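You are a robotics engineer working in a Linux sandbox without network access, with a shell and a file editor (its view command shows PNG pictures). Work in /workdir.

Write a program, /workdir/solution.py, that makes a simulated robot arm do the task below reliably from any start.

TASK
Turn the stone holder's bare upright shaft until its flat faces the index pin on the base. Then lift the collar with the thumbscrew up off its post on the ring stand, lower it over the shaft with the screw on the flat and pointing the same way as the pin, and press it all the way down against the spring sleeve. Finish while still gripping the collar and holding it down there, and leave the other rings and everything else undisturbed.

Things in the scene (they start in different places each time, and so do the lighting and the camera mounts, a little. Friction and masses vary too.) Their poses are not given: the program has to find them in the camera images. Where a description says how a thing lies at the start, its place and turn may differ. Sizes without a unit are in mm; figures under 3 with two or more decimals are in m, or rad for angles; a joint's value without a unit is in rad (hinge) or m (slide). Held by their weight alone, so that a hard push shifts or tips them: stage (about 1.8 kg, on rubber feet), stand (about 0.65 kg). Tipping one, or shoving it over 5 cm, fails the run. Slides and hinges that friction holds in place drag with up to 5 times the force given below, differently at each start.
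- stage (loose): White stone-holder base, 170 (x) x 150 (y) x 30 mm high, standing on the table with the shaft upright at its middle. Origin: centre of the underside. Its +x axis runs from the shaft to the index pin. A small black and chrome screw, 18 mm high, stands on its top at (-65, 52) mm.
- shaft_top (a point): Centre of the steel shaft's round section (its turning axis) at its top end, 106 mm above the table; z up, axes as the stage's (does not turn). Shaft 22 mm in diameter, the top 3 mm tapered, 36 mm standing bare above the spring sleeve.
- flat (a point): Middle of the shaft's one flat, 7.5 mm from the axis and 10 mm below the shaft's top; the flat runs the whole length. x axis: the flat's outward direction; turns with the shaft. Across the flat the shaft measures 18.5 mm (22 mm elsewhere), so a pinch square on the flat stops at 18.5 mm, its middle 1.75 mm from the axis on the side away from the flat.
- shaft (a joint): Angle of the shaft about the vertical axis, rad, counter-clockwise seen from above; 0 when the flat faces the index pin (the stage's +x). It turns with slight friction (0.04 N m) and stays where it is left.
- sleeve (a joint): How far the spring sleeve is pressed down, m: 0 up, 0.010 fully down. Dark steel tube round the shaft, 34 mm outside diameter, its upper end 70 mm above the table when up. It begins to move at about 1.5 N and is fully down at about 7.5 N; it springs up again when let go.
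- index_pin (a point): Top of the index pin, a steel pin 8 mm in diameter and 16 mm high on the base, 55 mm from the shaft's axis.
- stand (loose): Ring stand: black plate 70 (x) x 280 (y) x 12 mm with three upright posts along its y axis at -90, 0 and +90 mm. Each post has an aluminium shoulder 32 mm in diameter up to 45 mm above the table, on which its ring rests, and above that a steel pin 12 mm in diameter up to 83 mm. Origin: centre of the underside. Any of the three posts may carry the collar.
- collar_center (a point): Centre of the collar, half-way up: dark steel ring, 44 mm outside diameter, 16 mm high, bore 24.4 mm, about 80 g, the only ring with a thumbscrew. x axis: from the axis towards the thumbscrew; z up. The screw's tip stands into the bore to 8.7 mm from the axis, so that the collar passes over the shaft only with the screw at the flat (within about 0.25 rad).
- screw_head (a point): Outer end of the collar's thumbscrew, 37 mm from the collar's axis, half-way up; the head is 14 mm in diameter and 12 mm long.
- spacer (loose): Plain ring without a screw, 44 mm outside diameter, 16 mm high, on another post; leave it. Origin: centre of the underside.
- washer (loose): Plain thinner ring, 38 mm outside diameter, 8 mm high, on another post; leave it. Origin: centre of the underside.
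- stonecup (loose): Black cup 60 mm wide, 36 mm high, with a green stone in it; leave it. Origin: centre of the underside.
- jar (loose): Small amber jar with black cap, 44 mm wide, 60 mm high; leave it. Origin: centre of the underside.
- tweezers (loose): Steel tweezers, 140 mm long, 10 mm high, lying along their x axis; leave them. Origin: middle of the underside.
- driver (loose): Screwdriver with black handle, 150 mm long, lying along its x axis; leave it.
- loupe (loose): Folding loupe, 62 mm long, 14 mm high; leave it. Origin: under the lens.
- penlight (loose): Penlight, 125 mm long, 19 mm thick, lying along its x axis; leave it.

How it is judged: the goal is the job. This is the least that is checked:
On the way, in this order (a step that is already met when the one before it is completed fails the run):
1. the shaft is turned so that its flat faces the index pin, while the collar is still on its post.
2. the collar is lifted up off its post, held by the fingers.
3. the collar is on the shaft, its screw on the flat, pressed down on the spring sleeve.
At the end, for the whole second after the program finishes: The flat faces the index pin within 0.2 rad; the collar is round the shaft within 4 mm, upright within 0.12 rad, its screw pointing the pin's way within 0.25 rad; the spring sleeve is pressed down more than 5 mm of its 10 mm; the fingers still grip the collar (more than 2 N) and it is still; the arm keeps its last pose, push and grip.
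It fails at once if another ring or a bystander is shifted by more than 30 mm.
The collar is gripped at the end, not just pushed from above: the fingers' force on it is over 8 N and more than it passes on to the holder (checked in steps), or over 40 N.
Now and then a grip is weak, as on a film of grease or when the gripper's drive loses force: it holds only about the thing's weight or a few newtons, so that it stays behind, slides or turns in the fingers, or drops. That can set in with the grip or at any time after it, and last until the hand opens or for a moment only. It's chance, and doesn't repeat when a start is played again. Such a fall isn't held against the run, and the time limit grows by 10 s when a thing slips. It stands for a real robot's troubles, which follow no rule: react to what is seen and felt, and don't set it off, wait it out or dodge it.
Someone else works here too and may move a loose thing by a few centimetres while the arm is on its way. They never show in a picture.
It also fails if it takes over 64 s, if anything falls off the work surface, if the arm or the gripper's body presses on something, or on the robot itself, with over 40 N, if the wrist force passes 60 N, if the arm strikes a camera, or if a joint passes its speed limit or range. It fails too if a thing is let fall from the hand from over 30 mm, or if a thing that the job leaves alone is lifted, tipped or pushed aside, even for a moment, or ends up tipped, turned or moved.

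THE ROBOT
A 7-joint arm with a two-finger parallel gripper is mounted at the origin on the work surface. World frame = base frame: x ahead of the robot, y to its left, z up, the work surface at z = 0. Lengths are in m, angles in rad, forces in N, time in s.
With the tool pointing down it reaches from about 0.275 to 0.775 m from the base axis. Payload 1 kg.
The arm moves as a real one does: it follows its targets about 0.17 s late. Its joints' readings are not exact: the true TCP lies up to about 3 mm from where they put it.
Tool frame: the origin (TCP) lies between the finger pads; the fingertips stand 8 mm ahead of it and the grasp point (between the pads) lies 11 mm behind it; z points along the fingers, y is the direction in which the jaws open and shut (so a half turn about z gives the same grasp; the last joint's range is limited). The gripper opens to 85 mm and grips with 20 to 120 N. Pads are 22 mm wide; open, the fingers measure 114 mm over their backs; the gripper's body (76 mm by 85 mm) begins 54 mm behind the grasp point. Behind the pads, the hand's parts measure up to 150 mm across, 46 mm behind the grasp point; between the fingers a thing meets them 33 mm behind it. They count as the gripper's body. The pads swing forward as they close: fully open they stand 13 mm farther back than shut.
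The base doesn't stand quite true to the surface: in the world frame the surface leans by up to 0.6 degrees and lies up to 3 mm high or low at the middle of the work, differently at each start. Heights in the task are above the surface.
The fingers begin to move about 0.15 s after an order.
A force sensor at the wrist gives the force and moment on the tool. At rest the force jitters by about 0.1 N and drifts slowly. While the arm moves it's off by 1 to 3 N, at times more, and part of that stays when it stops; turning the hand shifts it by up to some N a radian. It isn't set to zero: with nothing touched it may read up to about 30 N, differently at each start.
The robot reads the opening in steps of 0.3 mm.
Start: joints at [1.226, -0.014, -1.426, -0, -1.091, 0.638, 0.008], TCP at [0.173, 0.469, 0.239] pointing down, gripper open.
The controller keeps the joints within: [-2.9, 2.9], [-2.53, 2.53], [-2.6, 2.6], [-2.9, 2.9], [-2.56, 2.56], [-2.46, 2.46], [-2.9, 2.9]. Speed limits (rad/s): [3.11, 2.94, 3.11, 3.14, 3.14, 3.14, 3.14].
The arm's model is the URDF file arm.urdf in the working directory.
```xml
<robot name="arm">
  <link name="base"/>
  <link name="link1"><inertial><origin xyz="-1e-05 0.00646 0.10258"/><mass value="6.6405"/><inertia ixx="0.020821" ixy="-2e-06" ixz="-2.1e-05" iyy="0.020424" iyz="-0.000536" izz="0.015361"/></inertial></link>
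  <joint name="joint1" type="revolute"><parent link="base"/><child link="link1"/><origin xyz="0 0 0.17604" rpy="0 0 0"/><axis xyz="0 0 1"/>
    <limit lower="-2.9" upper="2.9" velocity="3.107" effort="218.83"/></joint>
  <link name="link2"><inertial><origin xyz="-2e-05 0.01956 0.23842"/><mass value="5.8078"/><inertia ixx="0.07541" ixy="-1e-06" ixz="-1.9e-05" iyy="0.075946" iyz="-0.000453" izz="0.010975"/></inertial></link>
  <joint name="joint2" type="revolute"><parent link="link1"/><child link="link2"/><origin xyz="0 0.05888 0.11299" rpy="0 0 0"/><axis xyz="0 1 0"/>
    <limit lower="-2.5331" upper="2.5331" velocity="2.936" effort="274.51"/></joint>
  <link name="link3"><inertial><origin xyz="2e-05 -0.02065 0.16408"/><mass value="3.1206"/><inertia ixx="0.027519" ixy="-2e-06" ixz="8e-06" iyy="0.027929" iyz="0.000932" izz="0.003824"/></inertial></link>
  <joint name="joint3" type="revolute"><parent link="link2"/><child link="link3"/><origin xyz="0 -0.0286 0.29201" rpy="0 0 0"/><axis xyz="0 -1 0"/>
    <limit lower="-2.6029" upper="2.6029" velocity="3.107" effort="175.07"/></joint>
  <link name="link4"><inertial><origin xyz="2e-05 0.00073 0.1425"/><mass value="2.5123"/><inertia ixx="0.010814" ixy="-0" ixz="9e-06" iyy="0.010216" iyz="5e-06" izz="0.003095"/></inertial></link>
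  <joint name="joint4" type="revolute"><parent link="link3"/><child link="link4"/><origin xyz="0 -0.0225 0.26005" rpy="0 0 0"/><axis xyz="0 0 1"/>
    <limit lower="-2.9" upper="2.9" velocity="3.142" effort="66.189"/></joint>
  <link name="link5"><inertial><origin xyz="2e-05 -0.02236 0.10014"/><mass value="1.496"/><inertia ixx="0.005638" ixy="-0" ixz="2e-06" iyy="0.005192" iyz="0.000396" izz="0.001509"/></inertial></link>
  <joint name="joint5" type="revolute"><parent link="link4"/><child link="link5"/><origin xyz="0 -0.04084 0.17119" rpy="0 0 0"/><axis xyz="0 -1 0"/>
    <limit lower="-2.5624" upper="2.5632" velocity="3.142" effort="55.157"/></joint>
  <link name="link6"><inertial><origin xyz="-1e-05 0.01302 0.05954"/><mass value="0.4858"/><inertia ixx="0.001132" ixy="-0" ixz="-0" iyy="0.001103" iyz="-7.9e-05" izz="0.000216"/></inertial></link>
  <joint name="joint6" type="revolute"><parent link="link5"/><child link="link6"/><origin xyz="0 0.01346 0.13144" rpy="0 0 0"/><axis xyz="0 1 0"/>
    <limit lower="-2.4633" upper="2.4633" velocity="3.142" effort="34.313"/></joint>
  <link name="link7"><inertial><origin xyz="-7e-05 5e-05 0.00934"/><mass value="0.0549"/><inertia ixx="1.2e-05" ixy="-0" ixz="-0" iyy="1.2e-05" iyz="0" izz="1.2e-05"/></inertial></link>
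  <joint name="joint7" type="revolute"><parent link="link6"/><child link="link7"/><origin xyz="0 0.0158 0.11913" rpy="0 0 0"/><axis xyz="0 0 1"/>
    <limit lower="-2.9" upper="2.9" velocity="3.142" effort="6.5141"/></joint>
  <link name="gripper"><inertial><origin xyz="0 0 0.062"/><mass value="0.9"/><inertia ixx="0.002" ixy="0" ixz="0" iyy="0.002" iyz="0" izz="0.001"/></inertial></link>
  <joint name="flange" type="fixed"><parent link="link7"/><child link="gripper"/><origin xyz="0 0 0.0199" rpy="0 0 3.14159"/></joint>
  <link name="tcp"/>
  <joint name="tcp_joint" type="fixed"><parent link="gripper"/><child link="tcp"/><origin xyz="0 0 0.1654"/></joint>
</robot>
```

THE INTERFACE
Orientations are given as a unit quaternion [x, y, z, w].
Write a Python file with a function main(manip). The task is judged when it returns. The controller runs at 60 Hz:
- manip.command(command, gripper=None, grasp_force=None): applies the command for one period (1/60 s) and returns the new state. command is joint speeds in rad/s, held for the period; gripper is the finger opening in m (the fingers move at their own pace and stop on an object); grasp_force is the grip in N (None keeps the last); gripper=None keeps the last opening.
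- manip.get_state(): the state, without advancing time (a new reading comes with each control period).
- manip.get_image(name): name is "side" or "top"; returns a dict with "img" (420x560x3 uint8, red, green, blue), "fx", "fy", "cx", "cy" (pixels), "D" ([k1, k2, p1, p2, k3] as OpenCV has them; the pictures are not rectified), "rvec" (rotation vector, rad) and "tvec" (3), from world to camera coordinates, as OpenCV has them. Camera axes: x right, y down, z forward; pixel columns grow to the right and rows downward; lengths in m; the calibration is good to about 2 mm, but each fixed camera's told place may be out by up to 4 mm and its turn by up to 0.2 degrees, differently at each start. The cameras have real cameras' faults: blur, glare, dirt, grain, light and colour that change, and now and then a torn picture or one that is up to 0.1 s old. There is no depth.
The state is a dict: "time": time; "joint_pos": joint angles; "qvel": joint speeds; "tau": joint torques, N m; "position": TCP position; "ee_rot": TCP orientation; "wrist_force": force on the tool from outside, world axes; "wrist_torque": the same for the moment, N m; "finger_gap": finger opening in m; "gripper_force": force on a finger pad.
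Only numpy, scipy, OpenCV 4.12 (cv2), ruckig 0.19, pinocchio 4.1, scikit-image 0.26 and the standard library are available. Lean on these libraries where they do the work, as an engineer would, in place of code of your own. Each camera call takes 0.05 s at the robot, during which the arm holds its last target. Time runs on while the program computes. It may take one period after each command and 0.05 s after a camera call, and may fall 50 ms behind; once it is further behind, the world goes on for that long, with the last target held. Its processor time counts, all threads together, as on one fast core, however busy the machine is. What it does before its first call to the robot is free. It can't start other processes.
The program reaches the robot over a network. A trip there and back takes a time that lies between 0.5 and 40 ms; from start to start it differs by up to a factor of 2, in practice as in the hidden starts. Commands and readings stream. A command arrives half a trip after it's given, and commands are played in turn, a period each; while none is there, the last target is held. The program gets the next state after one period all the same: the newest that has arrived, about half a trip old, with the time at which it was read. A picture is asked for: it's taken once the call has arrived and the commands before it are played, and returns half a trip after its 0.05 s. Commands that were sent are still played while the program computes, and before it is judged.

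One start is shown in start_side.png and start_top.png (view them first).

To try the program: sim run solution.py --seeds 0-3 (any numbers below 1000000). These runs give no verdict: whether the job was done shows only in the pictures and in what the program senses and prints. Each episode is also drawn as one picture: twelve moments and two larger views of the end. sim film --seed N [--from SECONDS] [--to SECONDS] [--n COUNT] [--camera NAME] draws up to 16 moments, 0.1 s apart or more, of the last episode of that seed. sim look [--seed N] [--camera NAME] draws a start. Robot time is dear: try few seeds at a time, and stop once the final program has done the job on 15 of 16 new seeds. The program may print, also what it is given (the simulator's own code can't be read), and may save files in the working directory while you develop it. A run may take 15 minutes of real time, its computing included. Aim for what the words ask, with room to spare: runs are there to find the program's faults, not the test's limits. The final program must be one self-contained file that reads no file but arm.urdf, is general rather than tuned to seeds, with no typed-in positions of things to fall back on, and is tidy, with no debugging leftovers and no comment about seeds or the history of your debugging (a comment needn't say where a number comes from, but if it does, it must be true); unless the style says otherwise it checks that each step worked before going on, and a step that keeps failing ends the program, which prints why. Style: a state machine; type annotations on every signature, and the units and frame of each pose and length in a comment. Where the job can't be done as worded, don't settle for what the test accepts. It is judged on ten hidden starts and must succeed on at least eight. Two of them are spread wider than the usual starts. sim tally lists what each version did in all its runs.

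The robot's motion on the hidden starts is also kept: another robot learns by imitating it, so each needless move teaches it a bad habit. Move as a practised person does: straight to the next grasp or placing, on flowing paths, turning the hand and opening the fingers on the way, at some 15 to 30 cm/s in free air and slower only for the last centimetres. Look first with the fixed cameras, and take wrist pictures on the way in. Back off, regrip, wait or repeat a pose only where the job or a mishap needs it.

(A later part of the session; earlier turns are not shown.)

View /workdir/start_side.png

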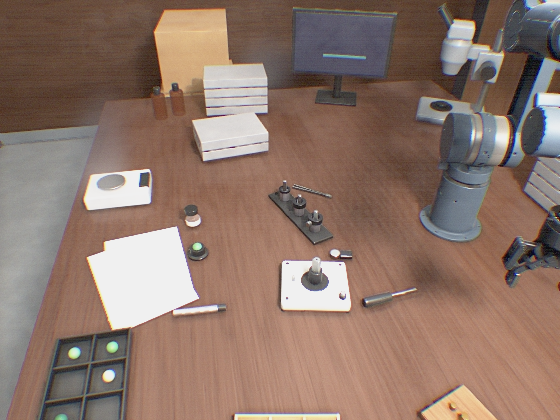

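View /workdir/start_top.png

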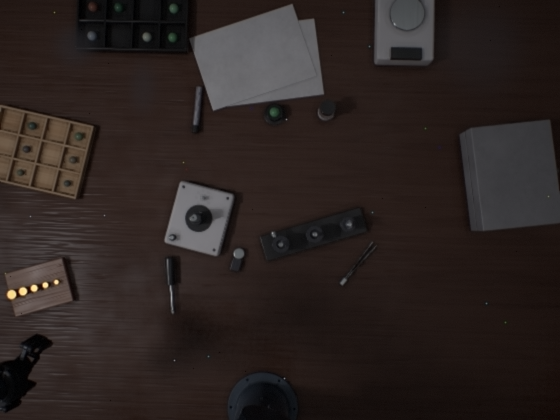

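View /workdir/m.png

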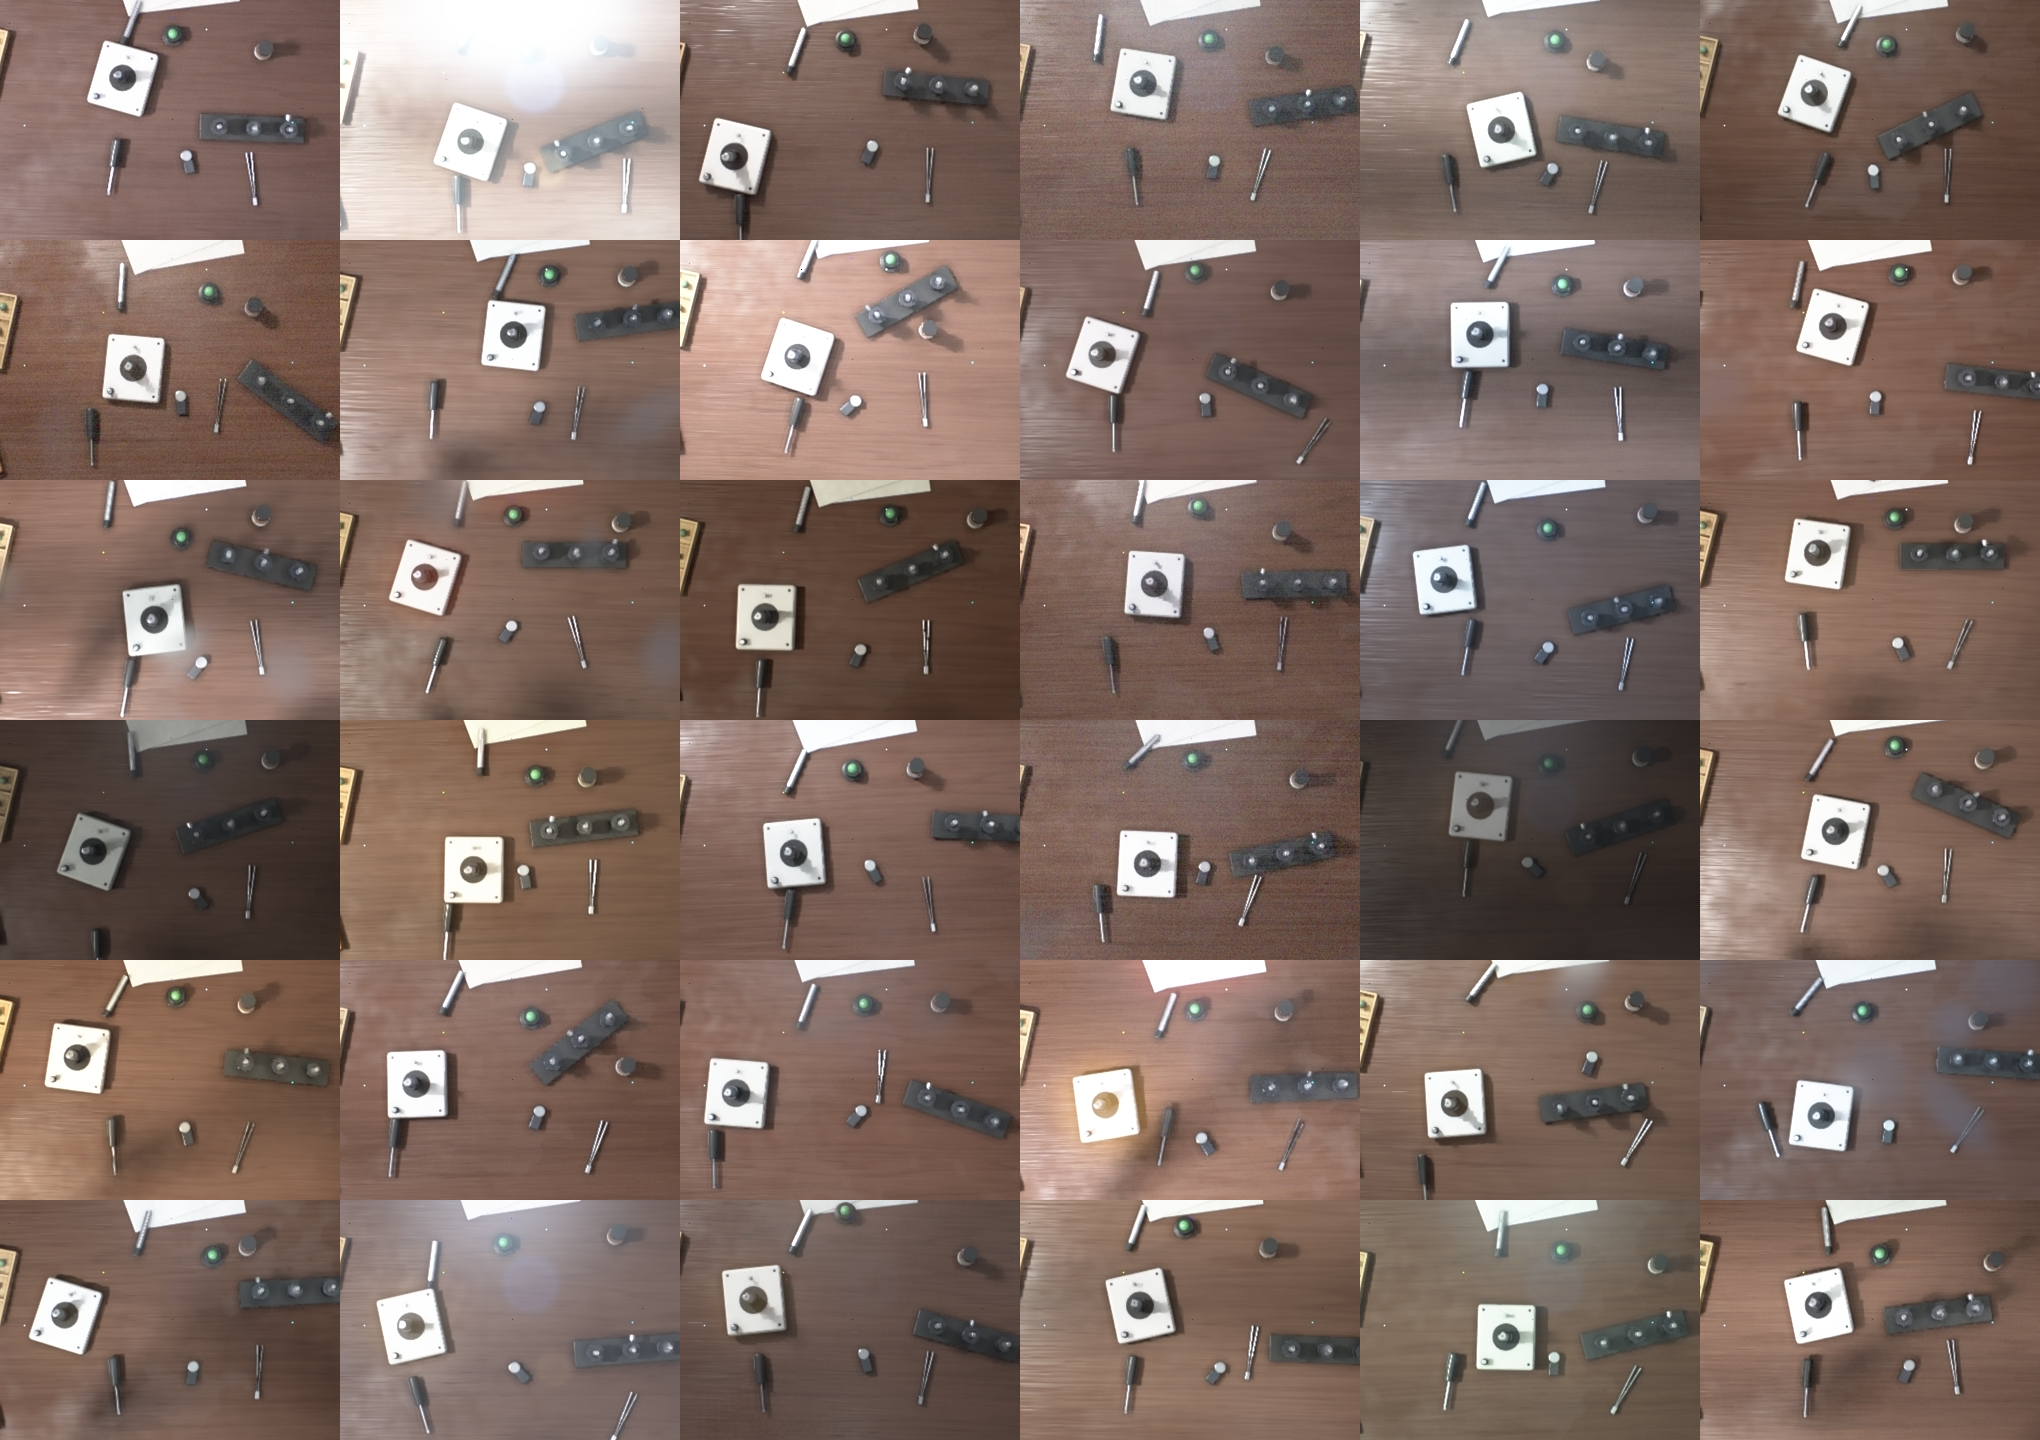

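```bash
cd /workdir; cat > dev/v2.py <<'E'
import cv2,numpy as np,pickle
pos={1:((302,215),(302,242)),2:((282,200),(342,222)),3:((266,227),(317,197)),4:((222,213),(346,167))}
rows=[]
for s,(a,b) in pos.items():
    d=pickle.load(open(f'data/s{s}.pkl','rb'));r=[]
    for c,(u,v),w in (('side',a,45),('top',b,62)):
        f=d[c][0];R=cv2.Rodrigues(np.array(f['rvec']))[0];print(c,-R.T@f['tvec'])
        im=np.array([f['img'] for f in d[c]]).astype(np.float32)[:,v-38:v+38,u-w:u+w,::-1].mean(0)
        r.append(cv2.resize(im*255/im.max(),None,fx=7,fy=7,interpolation=cv2.INTER_CUBIC))
    rows.append(np.hstack(r))
cv2.imwrite('z.png',np.clip(np.vstack(rows),0,255).astype(np.uint8))
E
python dev/v2.py
```

View /workdir/z.png

```text
side [0.73729209 0.86430119 0.79159733]
top [ 0.44371858 -0.02607337  1.24899275]
side [0.72501012 0.86088933 0.82129356]
top [ 0.44084936 -0.01752677  1.25083657]
side [0.70305907 0.86902074 0.78155799]
top [ 0.44389414 -0.02937079  1.24970373]
side [0.75120895 0.83884025 0.80857859]
top [ 0.44139441 -0.0373567   1.25618808]
```

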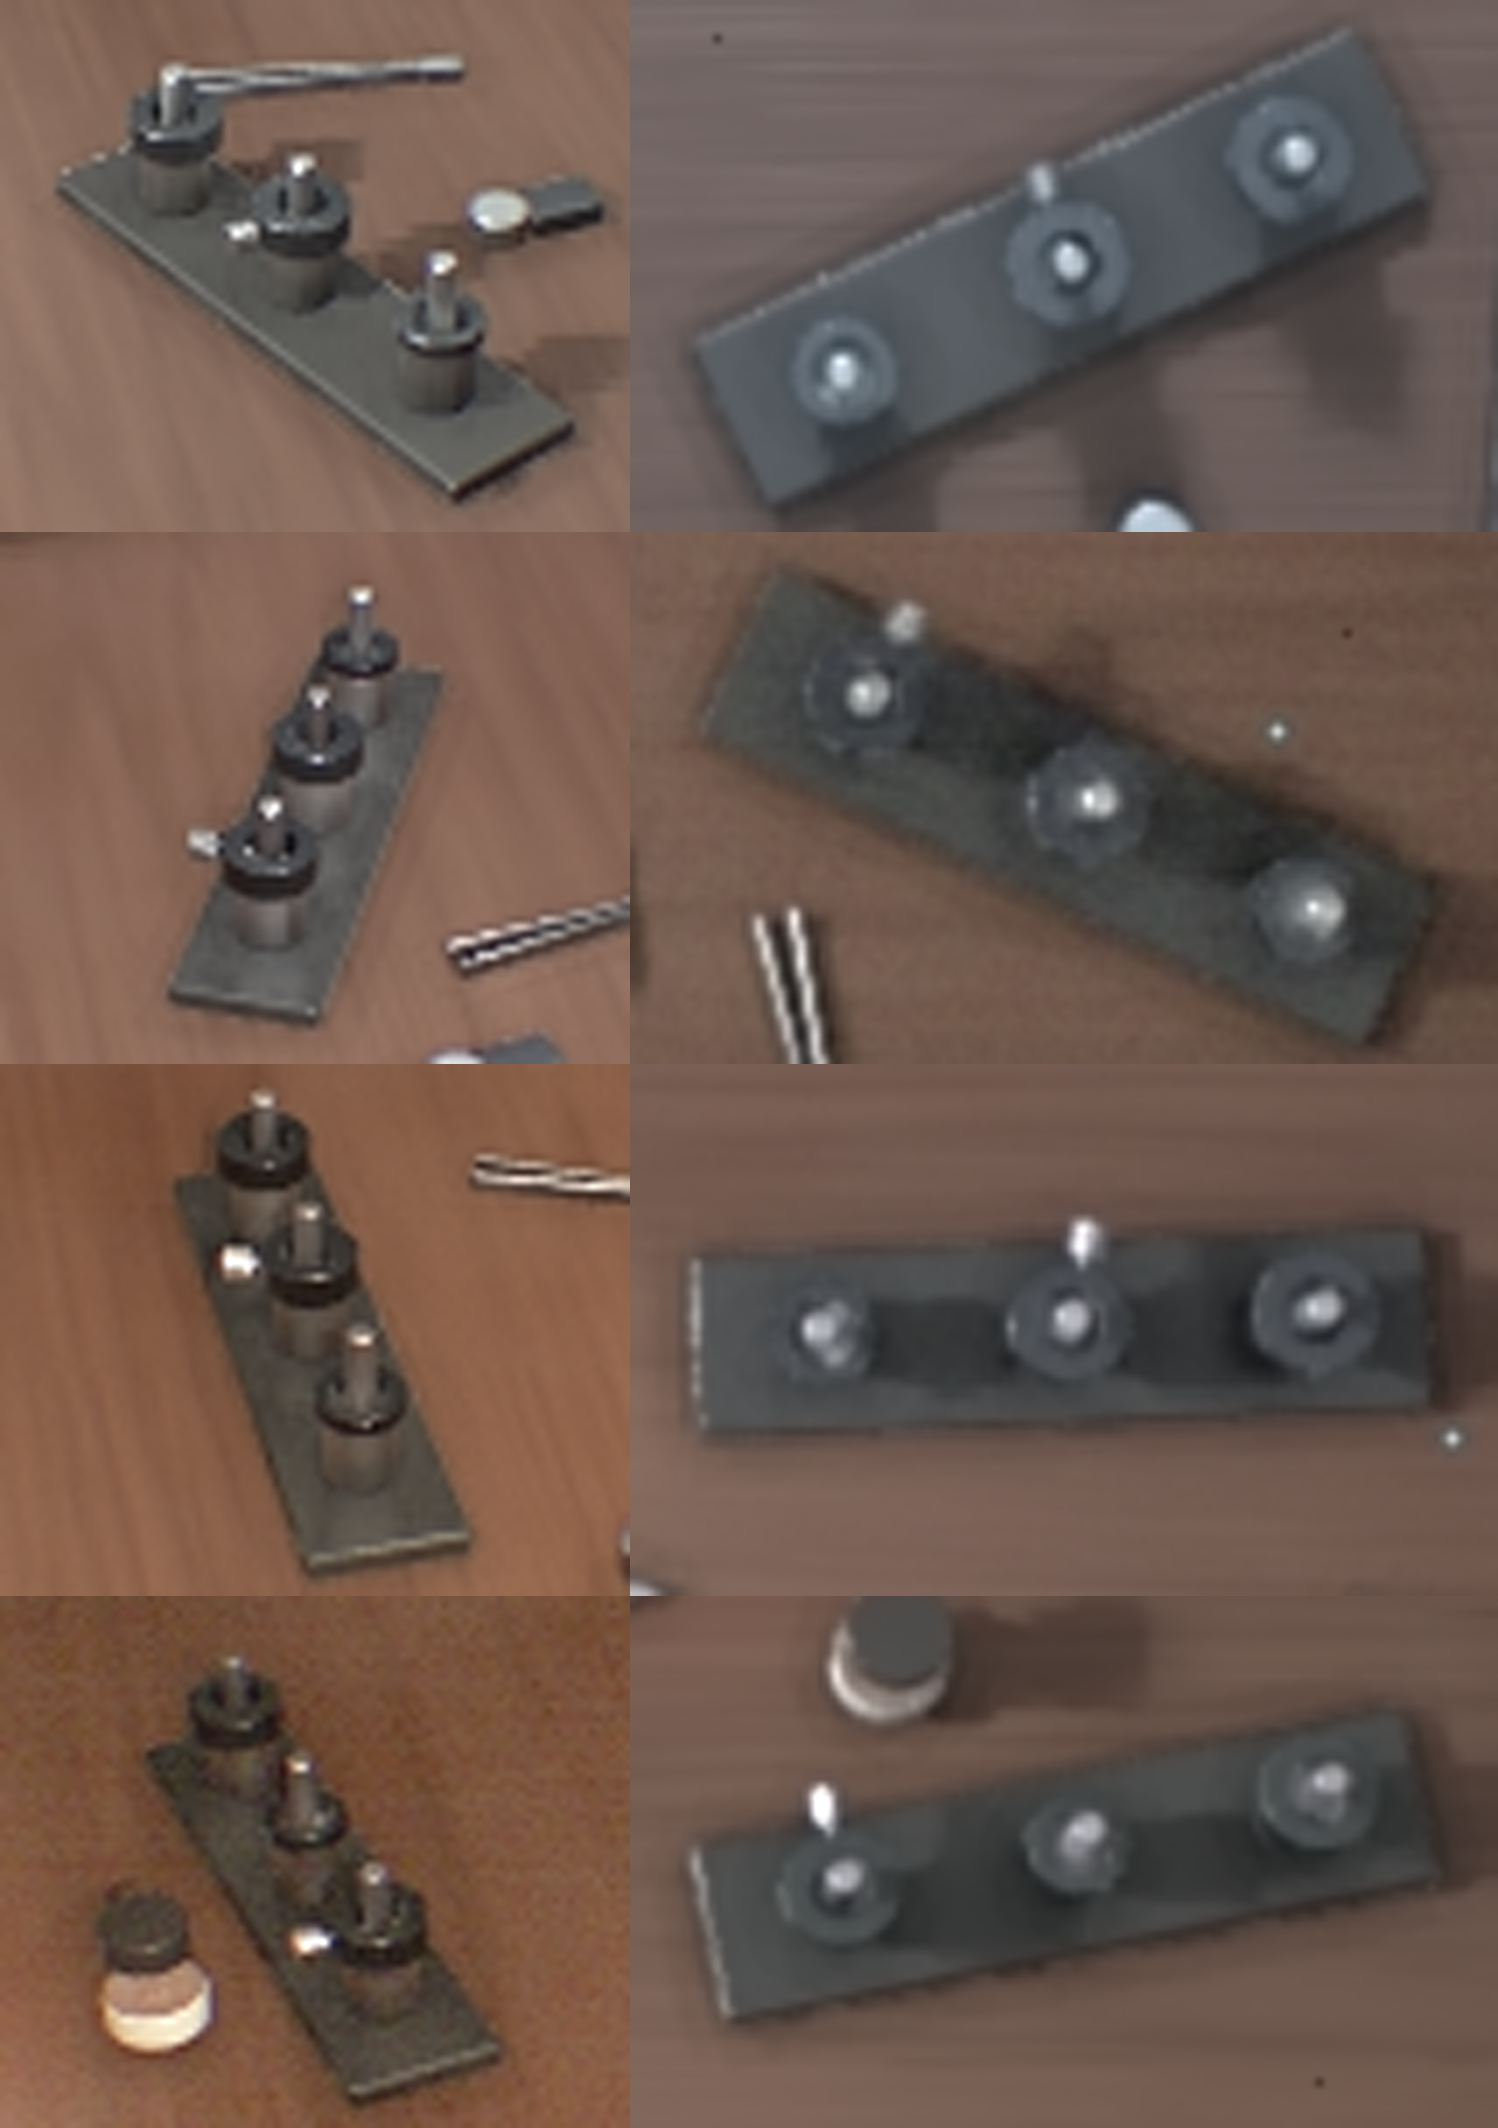

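```bash
cd /workdir; cat > dev/vis.py <<'E'
from __future__ import annotations

from collections.abc import Callable, Sequence
from dataclasses import dataclass, field, replace
from enum import Enum, auto
from typing import Any

import cv2
import numpy as np
import pinocchio as pin
from ruckig import InputParameter, OutputParameter, Result, Ruckig, Synchronization
from scipy.spatial.transform import Rotation

Array = np.ndarray
Face = tuple[str, Array]  # paint name, and points (m, world) whose convex hull is drawn in it
Model = Callable[[Array], list[Face]]  # parameters -> faces, in drawing order

# Sizes of the things, m. Heights (_Z) are above the work surface.
STAGE_SIZE, STAGE_Z = (0.170, 0.150), 0.030
DISC_RADIUS = 0.035  # the dark disc round the sleeve
SLEEVE_RADIUS, SLEEVE_Z, SLEEVE_TRAVEL = 0.017, 0.070, 0.010
SHAFT_RADIUS, SHAFT_Z, FLAT_OFFSET = 0.011, 0.106, 0.0075
PLATE_SIZE, PLATE_Z = (0.070, 0.280), 0.012
POST_OFFSETS, SHOULDER_Z, POST_Z = (-0.09, 0.0, 0.09), 0.045, 0.083
COLLAR_RADIUS, BORE_RADIUS, COLLAR_HEIGHT = 0.022, 0.0122, 0.016
SCREW_REACH = 0.031  # collar's axis to the middle of the screw's head


def wrap(angle: float) -> float:
    """The same angle in [-pi, pi), rad."""
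    return (angle + np.pi) % (2 * np.pi) - np.pi


def heading(yaw: float) -> Array:
    """Horizontal unit vector (x, y) at `yaw` rad."""
    return np.array([np.cos(yaw), np.sin(yaw)])


def turned(xy: Array, yaw: float) -> Array:
    """Vectors (..., 2) turned counter-clockwise by `yaw` rad."""
    c, s = np.cos(yaw), np.sin(yaw)
    return np.asarray(xy) @ np.array([[c, s], [-s, c]])


def placed(faces: list[Face], pose: Array, z: float = 0.0) -> list[Face]:
    """Faces in a thing's own frame, moved to its planar pose and raised by z (m)."""
    c, s = np.cos(pose[2]), np.sin(pose[2])
    turn, origin = np.array([[c, s, 0], [-s, c, 0], [0, 0, 1]]), np.array([pose[0], pose[1], z])
    return [(paint, points @ turn + origin) for paint, points in faces]


def circle(radius: float, x: float = 0.0, y: float = 0.0) -> Array:
    """Outline of a circle about (x, y), m, in the thing's frame."""
    return radius * heading(np.linspace(0, 2 * np.pi, 24, endpoint=False)).T + [x, y]


def rectangle(size: tuple[float, float], rounding: float) -> Array:
    """Outline of a centred rectangle with rounded corners, m, in the thing's frame."""
    corners = turned(circle(rounding), 0.1)
    return corners + np.sign(corners) * (np.array(size) / 2 - rounding)


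def level(outline: Array, z: float) -> Array:
    """An outline laid at height z, m."""
    return np.column_stack([outline, np.full(len(outline), z)])


def prism(paint: str, outline: Array, low: float, high: float) -> list[Face]:
    """Wall and top of an upright prism between two heights, m."""
    top = level(outline, high)
    return [(paint + " wall", np.vstack([level(outline, low), top])), (paint, top)]


def ring(radius: float, low: float, high: float, y: float = 0.0) -> list[Face]:
    """A ring about (0, y) between two heights, m."""
    return prism("ring", circle(radius, 0, y), low, high) + [("bore", level(circle(BORE_RADIUS, 0, y), high))]


def shaft_faces(flat_offset: float) -> list[Face]:
    """The bare shaft in its own frame, its flat `flat_offset` m out along x."""
    body, end = (np.minimum(circle(r), [flat_offset, 1.0]) for r in (SHAFT_RADIUS, SHAFT_RADIUS - 0.002))
    return [("shaft wall", np.vstack([level(body, SLEEVE_Z), level(body, SHAFT_Z - 0.003)])),
            ("taper", np.vstack([level(body, SHAFT_Z - 0.003), level(end, SHAFT_Z)])),
            ("shaft", level(end, SHAFT_Z)), ("centre hole", level(circle(0.002), SHAFT_Z))]


STAGE_BODY = (prism("base", rectangle(STAGE_SIZE, 0.008), 0.003, STAGE_Z)
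              + [("disc", level(circle(DISC_RADIUS), STAGE_Z + 0.001))]
              + prism("pin", circle(0.004, 0.055), STAGE_Z, STAGE_Z + 0.016)
              + prism("knob", circle(0.009, -0.065, 0.052), STAGE_Z, STAGE_Z + 0.008)
              + prism("knob cap", circle(0.005, -0.065, 0.052), STAGE_Z + 0.008, STAGE_Z + 0.018)
              + prism("sleeve", circle(SLEEVE_RADIUS), STAGE_Z, SLEEVE_Z))
STAGE = STAGE_BODY + shaft_faces(SHAFT_RADIUS)[:3]
STAND_BODY = prism("plate", rectangle(PLATE_SIZE, 0.001), 0.0, PLATE_Z) + [
    face for y in POST_OFFSETS for face in prism("shoulder", circle(0.016, 0, y), PLATE_Z, SHOULDER_Z)]
STAND_PINS = [face for y in POST_OFFSETS for face in prism("pin", circle(0.006, 0, y), 0.058, POST_Z)]
STAND = STAND_BODY + [face for y in POST_OFFSETS for face in ring(0.021, SHOULDER_Z, 0.059, y)] + STAND_PINS
COLLAR = ring(COLLAR_RADIUS, 0.0, COLLAR_HEIGHT) + [("screw", np.vstack(
    [np.roll(level(circle(0.007, 0, COLLAR_HEIGHT / 2), SCREW_REACH + x), 1, axis=1) for x in (-0.006, 0.006)]))]


@dataclass
class View:
    """A picture and its camera."""
    image: Array  # float RGB, 0..255
    matrix: Array  # intrinsics, px
    distortion: Array
    rvec: Array  # world -> camera, rad
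    tvec: Array  # world -> camera, m
    clear: Array  # per pixel: 1 where the arm does not hide the scene

    @property
    def eye(self) -> Array:
        """The camera's place, m, world."""
        return -cv2.Rodrigues(self.rvec)[0].T @ self.tvec

    def project(self, points: Array) -> Array:
        """Pixels (column, row) of points (m, world)."""
        return cv2.projectPoints(points, self.rvec, self.tvec, self.matrix, self.distortion)[0][:, 0]

    def shifted(self, offset: Array) -> View:
        """This view, corrected for showing things `offset` (x, y; m, world) from where they are."""
        return replace(self, tvec=self.tvec + cv2.Rodrigues(self.rvec)[0][:, :2] @ offset)

    def plan(self, layer: Array, corner: Array, z: float, cell: float, size: tuple[int, int]) -> Array:
        """`layer` resampled on the level z: columns along x, rows along y, from `corner` (all m, world)."""
        turn = cv2.Rodrigues(self.rvec)[0]
        to_camera = np.column_stack([turn[:, :2] * cell, turn @ [*corner, z] + self.tvec])
        maps = cv2.initUndistortRectifyMap(self.matrix, self.distortion, np.linalg.inv(to_camera),
                                           np.eye(3), size, cv2.CV_32FC1)
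        return cv2.remap(layer, *maps, cv2.INTER_LINEAR, borderMode=cv2.BORDER_REPLICATE)


class Patch:
    """The pixels of one view round a model, and how well a drawing of the model explains them."""
    SUPERSAMPLE = 4
    BLUR = 0.7  # px

    def __init__(self, view: View, extent: Array, margin: int) -> None:
        """Takes the pixels within `margin` px of the hull of `extent` (points, m, world)."""
        pixels = np.round(view.project(extent)).astype(np.int32)
        limit = np.array(view.clear.shape[::-1])
        self.corner = np.clip(pixels.min(0) - margin, 0, limit - 2)
        (left, top), (right, bottom) = self.corner, np.clip(pixels.max(0) + margin + 1, 2, limit)
        hull, inside = cv2.convexHull(pixels - self.corner), np.zeros((bottom - top, right - left), np.uint8)
        cv2.fillConvexPoly(inside, hull, 1)
        cv2.polylines(inside, [hull], True, 1, 2 * margin)
        self.view, self.shape = view, inside.shape
        self.used = np.flatnonzero(inside & view.clear[top:bottom, left:right])
        self.share = len(self.used) / max(int(inside.sum()), 1)  # the part that the arm leaves visible
        self.seen = view.image[top:bottom, left:right].reshape(-1, 3)[self.used].astype(float)
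        self.ramps = np.column_stack(np.unravel_index(self.used, self.shape)) / self.shape - 0.5
        self.weights = np.ones(len(self.used))
        self.colours, self.whiten, self.misfit = np.zeros((1, 3)), np.eye(3), self.seen

    def cover(self, faces: list[Face]) -> Array:
        """Per pixel, the share of the background and of each paint, then two ramps of background light."""
        paints = list(dict.fromkeys(paint for paint, _ in faces))
        pixels = self.view.project(np.vstack([points for _, points in faces]))
        fine = np.round((((pixels - self.corner) + 0.5) * self.SUPERSAMPLE - 0.5) * 16).astype(np.int32)
        labels, start = np.zeros(np.multiply(self.shape, self.SUPERSAMPLE), np.uint8), 0
        for paint, points in faces:
            hull = cv2.convexHull(fine[start:start + len(points)])
            cv2.fillConvexPoly(labels, hull, paints.index(paint) + 1, cv2.LINE_8, 4)
            start += len(points)
        shares = []
        for label in range(len(paints) + 1):
            share = cv2.resize(cv2.compare(labels, label, cv2.CMP_EQ), None, fx=0.5, fy=0.5, interpolation=cv2.INTER_AREA)
            share = cv2.resize(share, None, fx=0.5, fy=0.5, interpolation=cv2.INTER_AREA).astype(np.float32)
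            shares.append(cv2.GaussianBlur(share, (5, 5), self.BLUR).ravel()[self.used] / 255)
        return np.vstack([*shares, self.ramps.T * shares[0]]).T

    def learn(self, cover: Array) -> None:
        """Fits the paints' colours, and weighs down the pixels that they do not explain."""
        weighted = cover * self.weights[:, None]
        mean = self.seen.mean(0)
        self.colours = np.linalg.solve(weighted.T @ cover + 0.02 * np.eye(cover.shape[1]),
                                       weighted.T @ (self.seen - mean))
        self.misfit = self.seen - mean - cover @ self.colours
        spread = (self.misfit * self.weights[:, None]).T @ self.misfit / self.weights.sum()
        self.whiten = np.linalg.cholesky(np.linalg.inv(spread + (0.02 * np.trace(spread) + 0.3) * np.eye(3)))
        self.weights = 1 / (1 + ((self.misfit @ self.whiten) ** 2).sum(1) / 9)

    @property
    def explained(self) -> float:
        """The share of the patch's contrast that the last drawing accounted for."""
        return 1 - np.abs(self.misfit).sum() / np.abs(self.seen - self.seen.mean(0)).sum()


def fit(patches: Sequence[Patch], model: Model, start: Array, steps: Sequence[float],
        spread: Sequence[float], rounds: int = 8) -> Array:
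    """Gauss-Newton fit of a model's parameters to patches. `steps` are the differences for the
    derivatives and `spread` is how far each parameter is expected to lie from `start`."""
    params, prior = np.array(start, float), np.diag(20 / np.square(spread))
    for turn in range(rounds):
        nudges = np.diag(steps) * (-1) ** turn
        drawings = [model(params + nudge) for nudge in (0.0, *nudges)]
        normal, pull = prior.copy(), prior @ (start - params)
        for patch in patches:
            cover, *nudged = (patch.cover(faces) for faces in drawings)
            patch.learn(cover)
            root = np.sqrt(patch.weights)[:, None]
            slopes = np.array([(root * ((other - cover) @ (patch.colours @ patch.whiten))).ravel() / step
                               for other, step in zip(nudged, nudges.diagonal())])
            normal += slopes @ slopes.T
            pull += slopes @ (root * (patch.misfit @ patch.whiten)).ravel()
        change = 1.4 * np.linalg.solve(normal, pull)
        params += change
        if turn > 0 and np.all(np.abs(change) < 0.12 * np.array(steps)):
            break
    return params


def extent(faces: list[Face]) -> Array:
    """All points of some faces, m."""
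    return np.vstack([points for _, points in faces])


def fit_body(views: Sequence[View], body: list[Face], start: Array) -> tuple[Array, float]:
    """Planar pose of a rigid body near `start`, and how much of the pictures' contrast it explains."""
    patches = [Patch(view, extent(placed(body, start)), 5) for view in views]
    patches = [patch for patch in patches if patch.share > 0.3]
    if not patches:
        return start, 0.0
    pose = fit(patches, lambda p: placed(body, p), start, (0.001, 0.001, 0.012), (0.05, 0.05, 0.5))
    return pose, max(patch.explained for patch in patches)


CELL = 0.004  # m per cell of the search maps
AREA_CORNER, AREA_CELLS = np.array([0.08, -0.66]), (210, 330)  # the searched surface: m, world; cells in x, y


def cell_grid(half: int, yaw: float = 0.0) -> tuple[Array, Array]:
    """x and y (m) of a square template's cells, in a frame at its middle turned by `yaw` rad."""
    xy = turned(np.dstack(np.meshgrid(*[np.arange(-half, half + 1) * CELL] * 2)), -yaw)
    return xy[..., 0], xy[..., 1]


def correlate(plan: Array, template: Array) -> Array:
    """Normalised correlation of a template centred on each cell of a plan."""
    half = len(template) // 2
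    padded = cv2.copyMakeBorder(plan, half, half, half, half, cv2.BORDER_REPLICATE)
    return cv2.matchTemplate(padded, template.astype(np.float32), cv2.TM_CCOEFF_NORMED)


def sample(view: View, layer: Array, points: Array) -> Array:
    """Values of a picture layer at points (m, world)."""
    pixels = view.project(points).astype(np.float32)[None]
    return cv2.remap(layer, pixels, None, cv2.INTER_LINEAR, borderMode=cv2.BORDER_REPLICATE)[0]


def glints(view: View) -> Array:
    """A layer that is high on bright spots the size of a pin's top or the screw's head."""
    grey = cv2.medianBlur(np.log(view.image[..., 1:].mean(2) + 10), 3)
    return cv2.GaussianBlur(grey, (0, 0), 1.2) - cv2.GaussianBlur(grey, (0, 0), 3.5)


def search_stage(view: View) -> Array:
    """Rough planar pose of the stage: a dark disc on a white rectangle with a knob at one corner."""
    grey = view.image[..., 1:].mean(2)
    score = correlate(view.plan(grey, AREA_CORNER, STAGE_Z, CELL, AREA_CELLS),
                      np.hypot(*cell_grid(13)) > DISC_RADIUS)
    centre = AREA_CORNER + CELL * np.array(cv2.minMaxLoc(score)[3])
    x, y = cell_grid(28)
    seen = view.plan(grey, centre - 28 * CELL, STAGE_Z, CELL, x.shape)
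    def overlap(yaw: float) -> float:
        x, y = cell_grid(28, yaw)
        return seen[(abs(x) < STAGE_SIZE[0] / 2) & (abs(y) < STAGE_SIZE[1] / 2)].mean()
    return np.array([*centre, max(np.arange(0, np.pi, 0.05), key=overlap)])


def pin_side(view: View, stage: Array) -> Array:
    """The stage's planar pose or its half turn, whichever has the dark knob in its place."""
    knob = [("knob", level(circle(0.007, -0.065, 0.052), STAGE_Z + 0.006))]
    poses = [np.array([*stage[:2], wrap(stage[2] + turn)]) for turn in (0, np.pi)]
    return min(poses, key=lambda pose: sample(view, view.image, extent(placed(knob, pose))).mean())


def search_stand(view: View) -> Array:
    """Rough planar pose of the stand: a dark, colourless strip with three bright pin tops in a row."""
    red, green, blue = cv2.split(np.log(cv2.blur(view.image, (3, 3)) + 10))
    plate = view.plan(green + blue - 2.7 * red, AREA_CORNER, PLATE_Z, CELL, AREA_CELLS)
    pins = cv2.dilate(view.plan(glints(view), AREA_CORNER, POST_Z, CELL, AREA_CELLS), np.ones((3, 3)))
    best, pose = -np.inf, np.zeros(3)
    for yaw in np.arange(-np.pi / 2, np.pi / 2, 0.1):
        x, y = cell_grid(40, yaw)
        strip = (abs(x) < PLATE_SIZE[0] / 2) & (abs(y) < PLATE_SIZE[1] / 2)
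        rim = (abs(x) < PLATE_SIZE[0] / 2 + 0.016) & (abs(y) < PLATE_SIZE[1] / 2 + 0.016) & ~strip
        contrast = cv2.filter2D(plate, -1, strip / strip.sum() - rim / rim.sum())
        pitch = np.round(turned([0, POST_OFFSETS[2]], yaw)[::-1] / CELL).astype(int)
        row = np.minimum.reduce([np.roll(pins, k * pitch, (0, 1)) for k in (-1, 0, 1)])
        _, score, _, at = cv2.minMaxLoc(contrast * np.sqrt(np.maximum(row, 0)))
        if score > best:
            best, pose = score, np.array([*(AREA_CORNER + CELL * np.array(at)), yaw])
    return pose


def posts(stand: Array) -> Array:
    """The three posts' axes (x, y; m, world) for a planar pose of the stand."""
    return stand[:2] + turned([[0, y] for y in POST_OFFSETS], stand[2])


def search_screw(views: Sequence[View], axes: Array, z: float) -> tuple[Array, float]:
    """Rough planar pose of the collar, if its underside is at height z on one of `axes` (m, world),
    and how brightly its screw stands out there."""
    yaws = np.arange(-np.pi, np.pi, 0.05)
    heads = level((axes[:, None] + SCREW_REACH * heading(yaws).T).reshape(-1, 2), z + COLLAR_HEIGHT / 2)
    shine = np.array([sample(view, glints(view), heads) for view in views])
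    score = (shine[0] + shine.min(0)) / 2
    axis, turn = divmod(int(score.argmax()), len(yaws))
    return np.array([*axes[axis], yaws[turn]]), float(score.max())


def fit_collar(views: Sequence[View], stand: Array, start: Array) -> Array:
    """Planar pose of the collar on its post, near `start`."""
    below, above = placed(STAND_BODY, stand), placed(STAND_PINS, stand)
    patches = [Patch(view, extent(placed(COLLAR, start, SHOULDER_Z)), 3) for view in views]
    return fit([patch for patch in patches if patch.share > 0.6],
               lambda p: below + placed(COLLAR, p, SHOULDER_Z) + above,
               start, (0.001, 0.001, 0.04), (0.001, 0.001, 0.5))
E
cat > dev/common.py <<'E'
import sys,pickle,time,glob,os
sys.path[:0]=['/workdir/dev','/workdir']
import numpy as np,cv2
cv2.setNumThreads(1)
def mkview(V,fr,img=None):
    f=fr[0]
    if img is None: img=np.median([x['img'] for x in fr[:3]],0)
    return V(img.astype(np.float32),np.array([[f['fx'],0,f['cx']],[0,f['fy'],f['cy']],[0,0,1.]]),np.array(f['D'],float),np.array(f['rvec'],float),np.array(f['tvec'],float),np.ones(img.shape[:2],np.uint8))
def crop(view,faces,w=62,h=45,k=5,ctr=None,only=None):
    P=view.project(np.vstack([p for _,p in faces]));c=np.round((P.min(0)+P.max(0))/2 if ctr is None else view.project(np.array([ctr]))[0]).astype(int)
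    im=cv2.getRectSubPix(view.image[...,::-1].clip(0,255).astype(np.uint8),(2*w+1,2*h+1),(float(c[0]),float(c[1]))).astype(np.float32)
    im=np.clip(cv2.resize((im-im.min())*255/np.ptp(im),None,fx=k,fy=k,interpolation=cv2.INTER_CUBIC),0,255).astype(np.uint8)
    for n,p in faces:
        if 'wall' in n or (only and n not in only): continue
        q=((view.project(p)-c+[w,h]+.5)*k-.5)*16
        cv2.polylines(im,[cv2.convexHull(q.astype(np.int32))],True,(0,255,0),1,cv2.LINE_AA,4)
    return im
def sheet(ims,n,name='z.png'):
    ims=list(ims)
    while len(ims)%n: ims.append(ims[0]*0)
    cv2.imwrite(name,np.vstack([np.hstack(ims[i:i+n]) for i in range(0,len(ims),n)]))
np.set_printoptions(precision=4,suppress=True,linewidth=170)
E
cat > dev/t1.py <<'E'
from common import *
from vis import *
ims=[]
for s in range(6):
    d=pickle.load(open(f'data/s{s}.pkl','rb'));T,S=mkview(View,d['top']),mkview(View,d['side'])
    t=time.process_time();a0=search_stage(T);b0=search_stand(T);t1=time.process_time()
    a,ea=fit_body([T],STAGE,pin_side(T,a0));b,eb=fit_body([T],STAND,b0)
    a2,ea2=fit_body([S],STAGE,a);b2,eb2=fit_body([S],STAND,b);t2=time.process_time()
    S2=S.shifted((b2-b)[:2]);c0,sc=search_screw([T,S2],posts(b),SHOULDER_Z);c=fit_collar([T,S2],b,c0)
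    print(s,a,a2-a,round(ea,2),round(ea2,2),b,b2-b,round(eb,2),round(eb2,2),'\n   ',c,c-c0,fit_collar([T],b,c0)-c,fit_collar([S2],b,c0)-c,round(sc,2),round(t1-t,2),round(t2-t1,2))
    if s<4: ims+=[crop(T,placed(STAGE,a),k=3),crop(S,placed(STAGE,a2),k=3),crop(T,placed(STAND_BODY[:2]+STAND_PINS,b)+placed(COLLAR,c,.045),k=3),crop(S2,placed(STAND_BODY[:2]+STAND_PINS,b)+placed(COLLAR,c,.045),k=3)]
sheet(ims,4)
E
OMP_NUM_THREADS=1 OPENBLAS_NUM_THREADS=1 python dev/t1.py
```

View /workdir/z.png

```text
0 [ 0.4686  0.1452 -0.3403] [-0.0055 -0.0048  0.0134] 0.79 0.8 [ 0.5845 -0.1232 -0.0916] [-0.004  -0.0009  0.0048] 0.32 0.33 
    [ 0.5926 -0.0336  0.2819] [-0.0001 -0.     -0.0265] [0.0004 0.0004 0.0126] [-0.0005 -0.0003 -0.0465] 0.54 0.1 0.27
1 [0.4847 0.3413 0.3104] [ 0.0062 -0.0031  0.0058] 0.78 0.76 [ 0.4522 -0.0827  0.4229] [ 0.0019 -0.0059 -0.0048] 0.33 0.35 
    [ 0.4522 -0.0833  0.2701] [ 0.     -0.0007  0.0617] [-0.      0.0002  0.0208] [ 0.0002  0.0004 -0.0456] 0.24 0.1 0.3
2 [ 0.5236  0.1134 -0.286 ] [0.0022 0.0037 0.0038] 0.86 0.8 [ 0.5063 -0.2073 -0.4379] [0.0042 0.0087 0.0059] 0.3 0.48 
    [ 0.5444 -0.126  -0.4829] [ 0.     -0.0003  0.0087] [ 0.0003  0.0003 -0.0014] [-0.0005 -0.0002 -0.0397] 0.32 0.1 0.27
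3 [ 0.4726  0.2009 -0.2466] [0.     0.0038 0.0028] 0.84 0.81 [ 0.5518 -0.1076  0.0606] [ 0.0004  0.0027 -0.0022] 0.36 0.53 
    [ 0.5518 -0.1076 -0.2087] [-0.     -0.     -0.0671] [0.0003 0.0003 0.01  ] [-0.0002 -0.0002 -0.0268] 0.51 0.1 0.25
4 [ 0.5394  0.1804 -0.3007] [0.0037 0.001  0.018 ] 0.78 0.77 [ 0.6595 -0.1944  0.2061] [0.0069 0.0008 0.011 ] 0.39 0.37 
    [ 0.6414 -0.1063  0.1642] [0.0003 0.0001 0.0058] [0.0003 0.0002 0.0031] [-0.0003 -0.0002 -0.0008] 0.55 0.1 0.26
5 [ 0.5757  0.18   -0.156 ] [ 0.0008 -0.002   0.0069] 0.88 0.81 [ 0.5176 -0.1042 -0.1448] [0.0026 0.0009 0.01  ] 0.36 0.4 
    [ 0.5053 -0.1926 -0.1463] [ 0.0007  0.0006 -0.0047] [ 0.     -0.0005 -0.0001] [-0.0003 -0.0001  0.0344] 0.42 0.1 0.17
```

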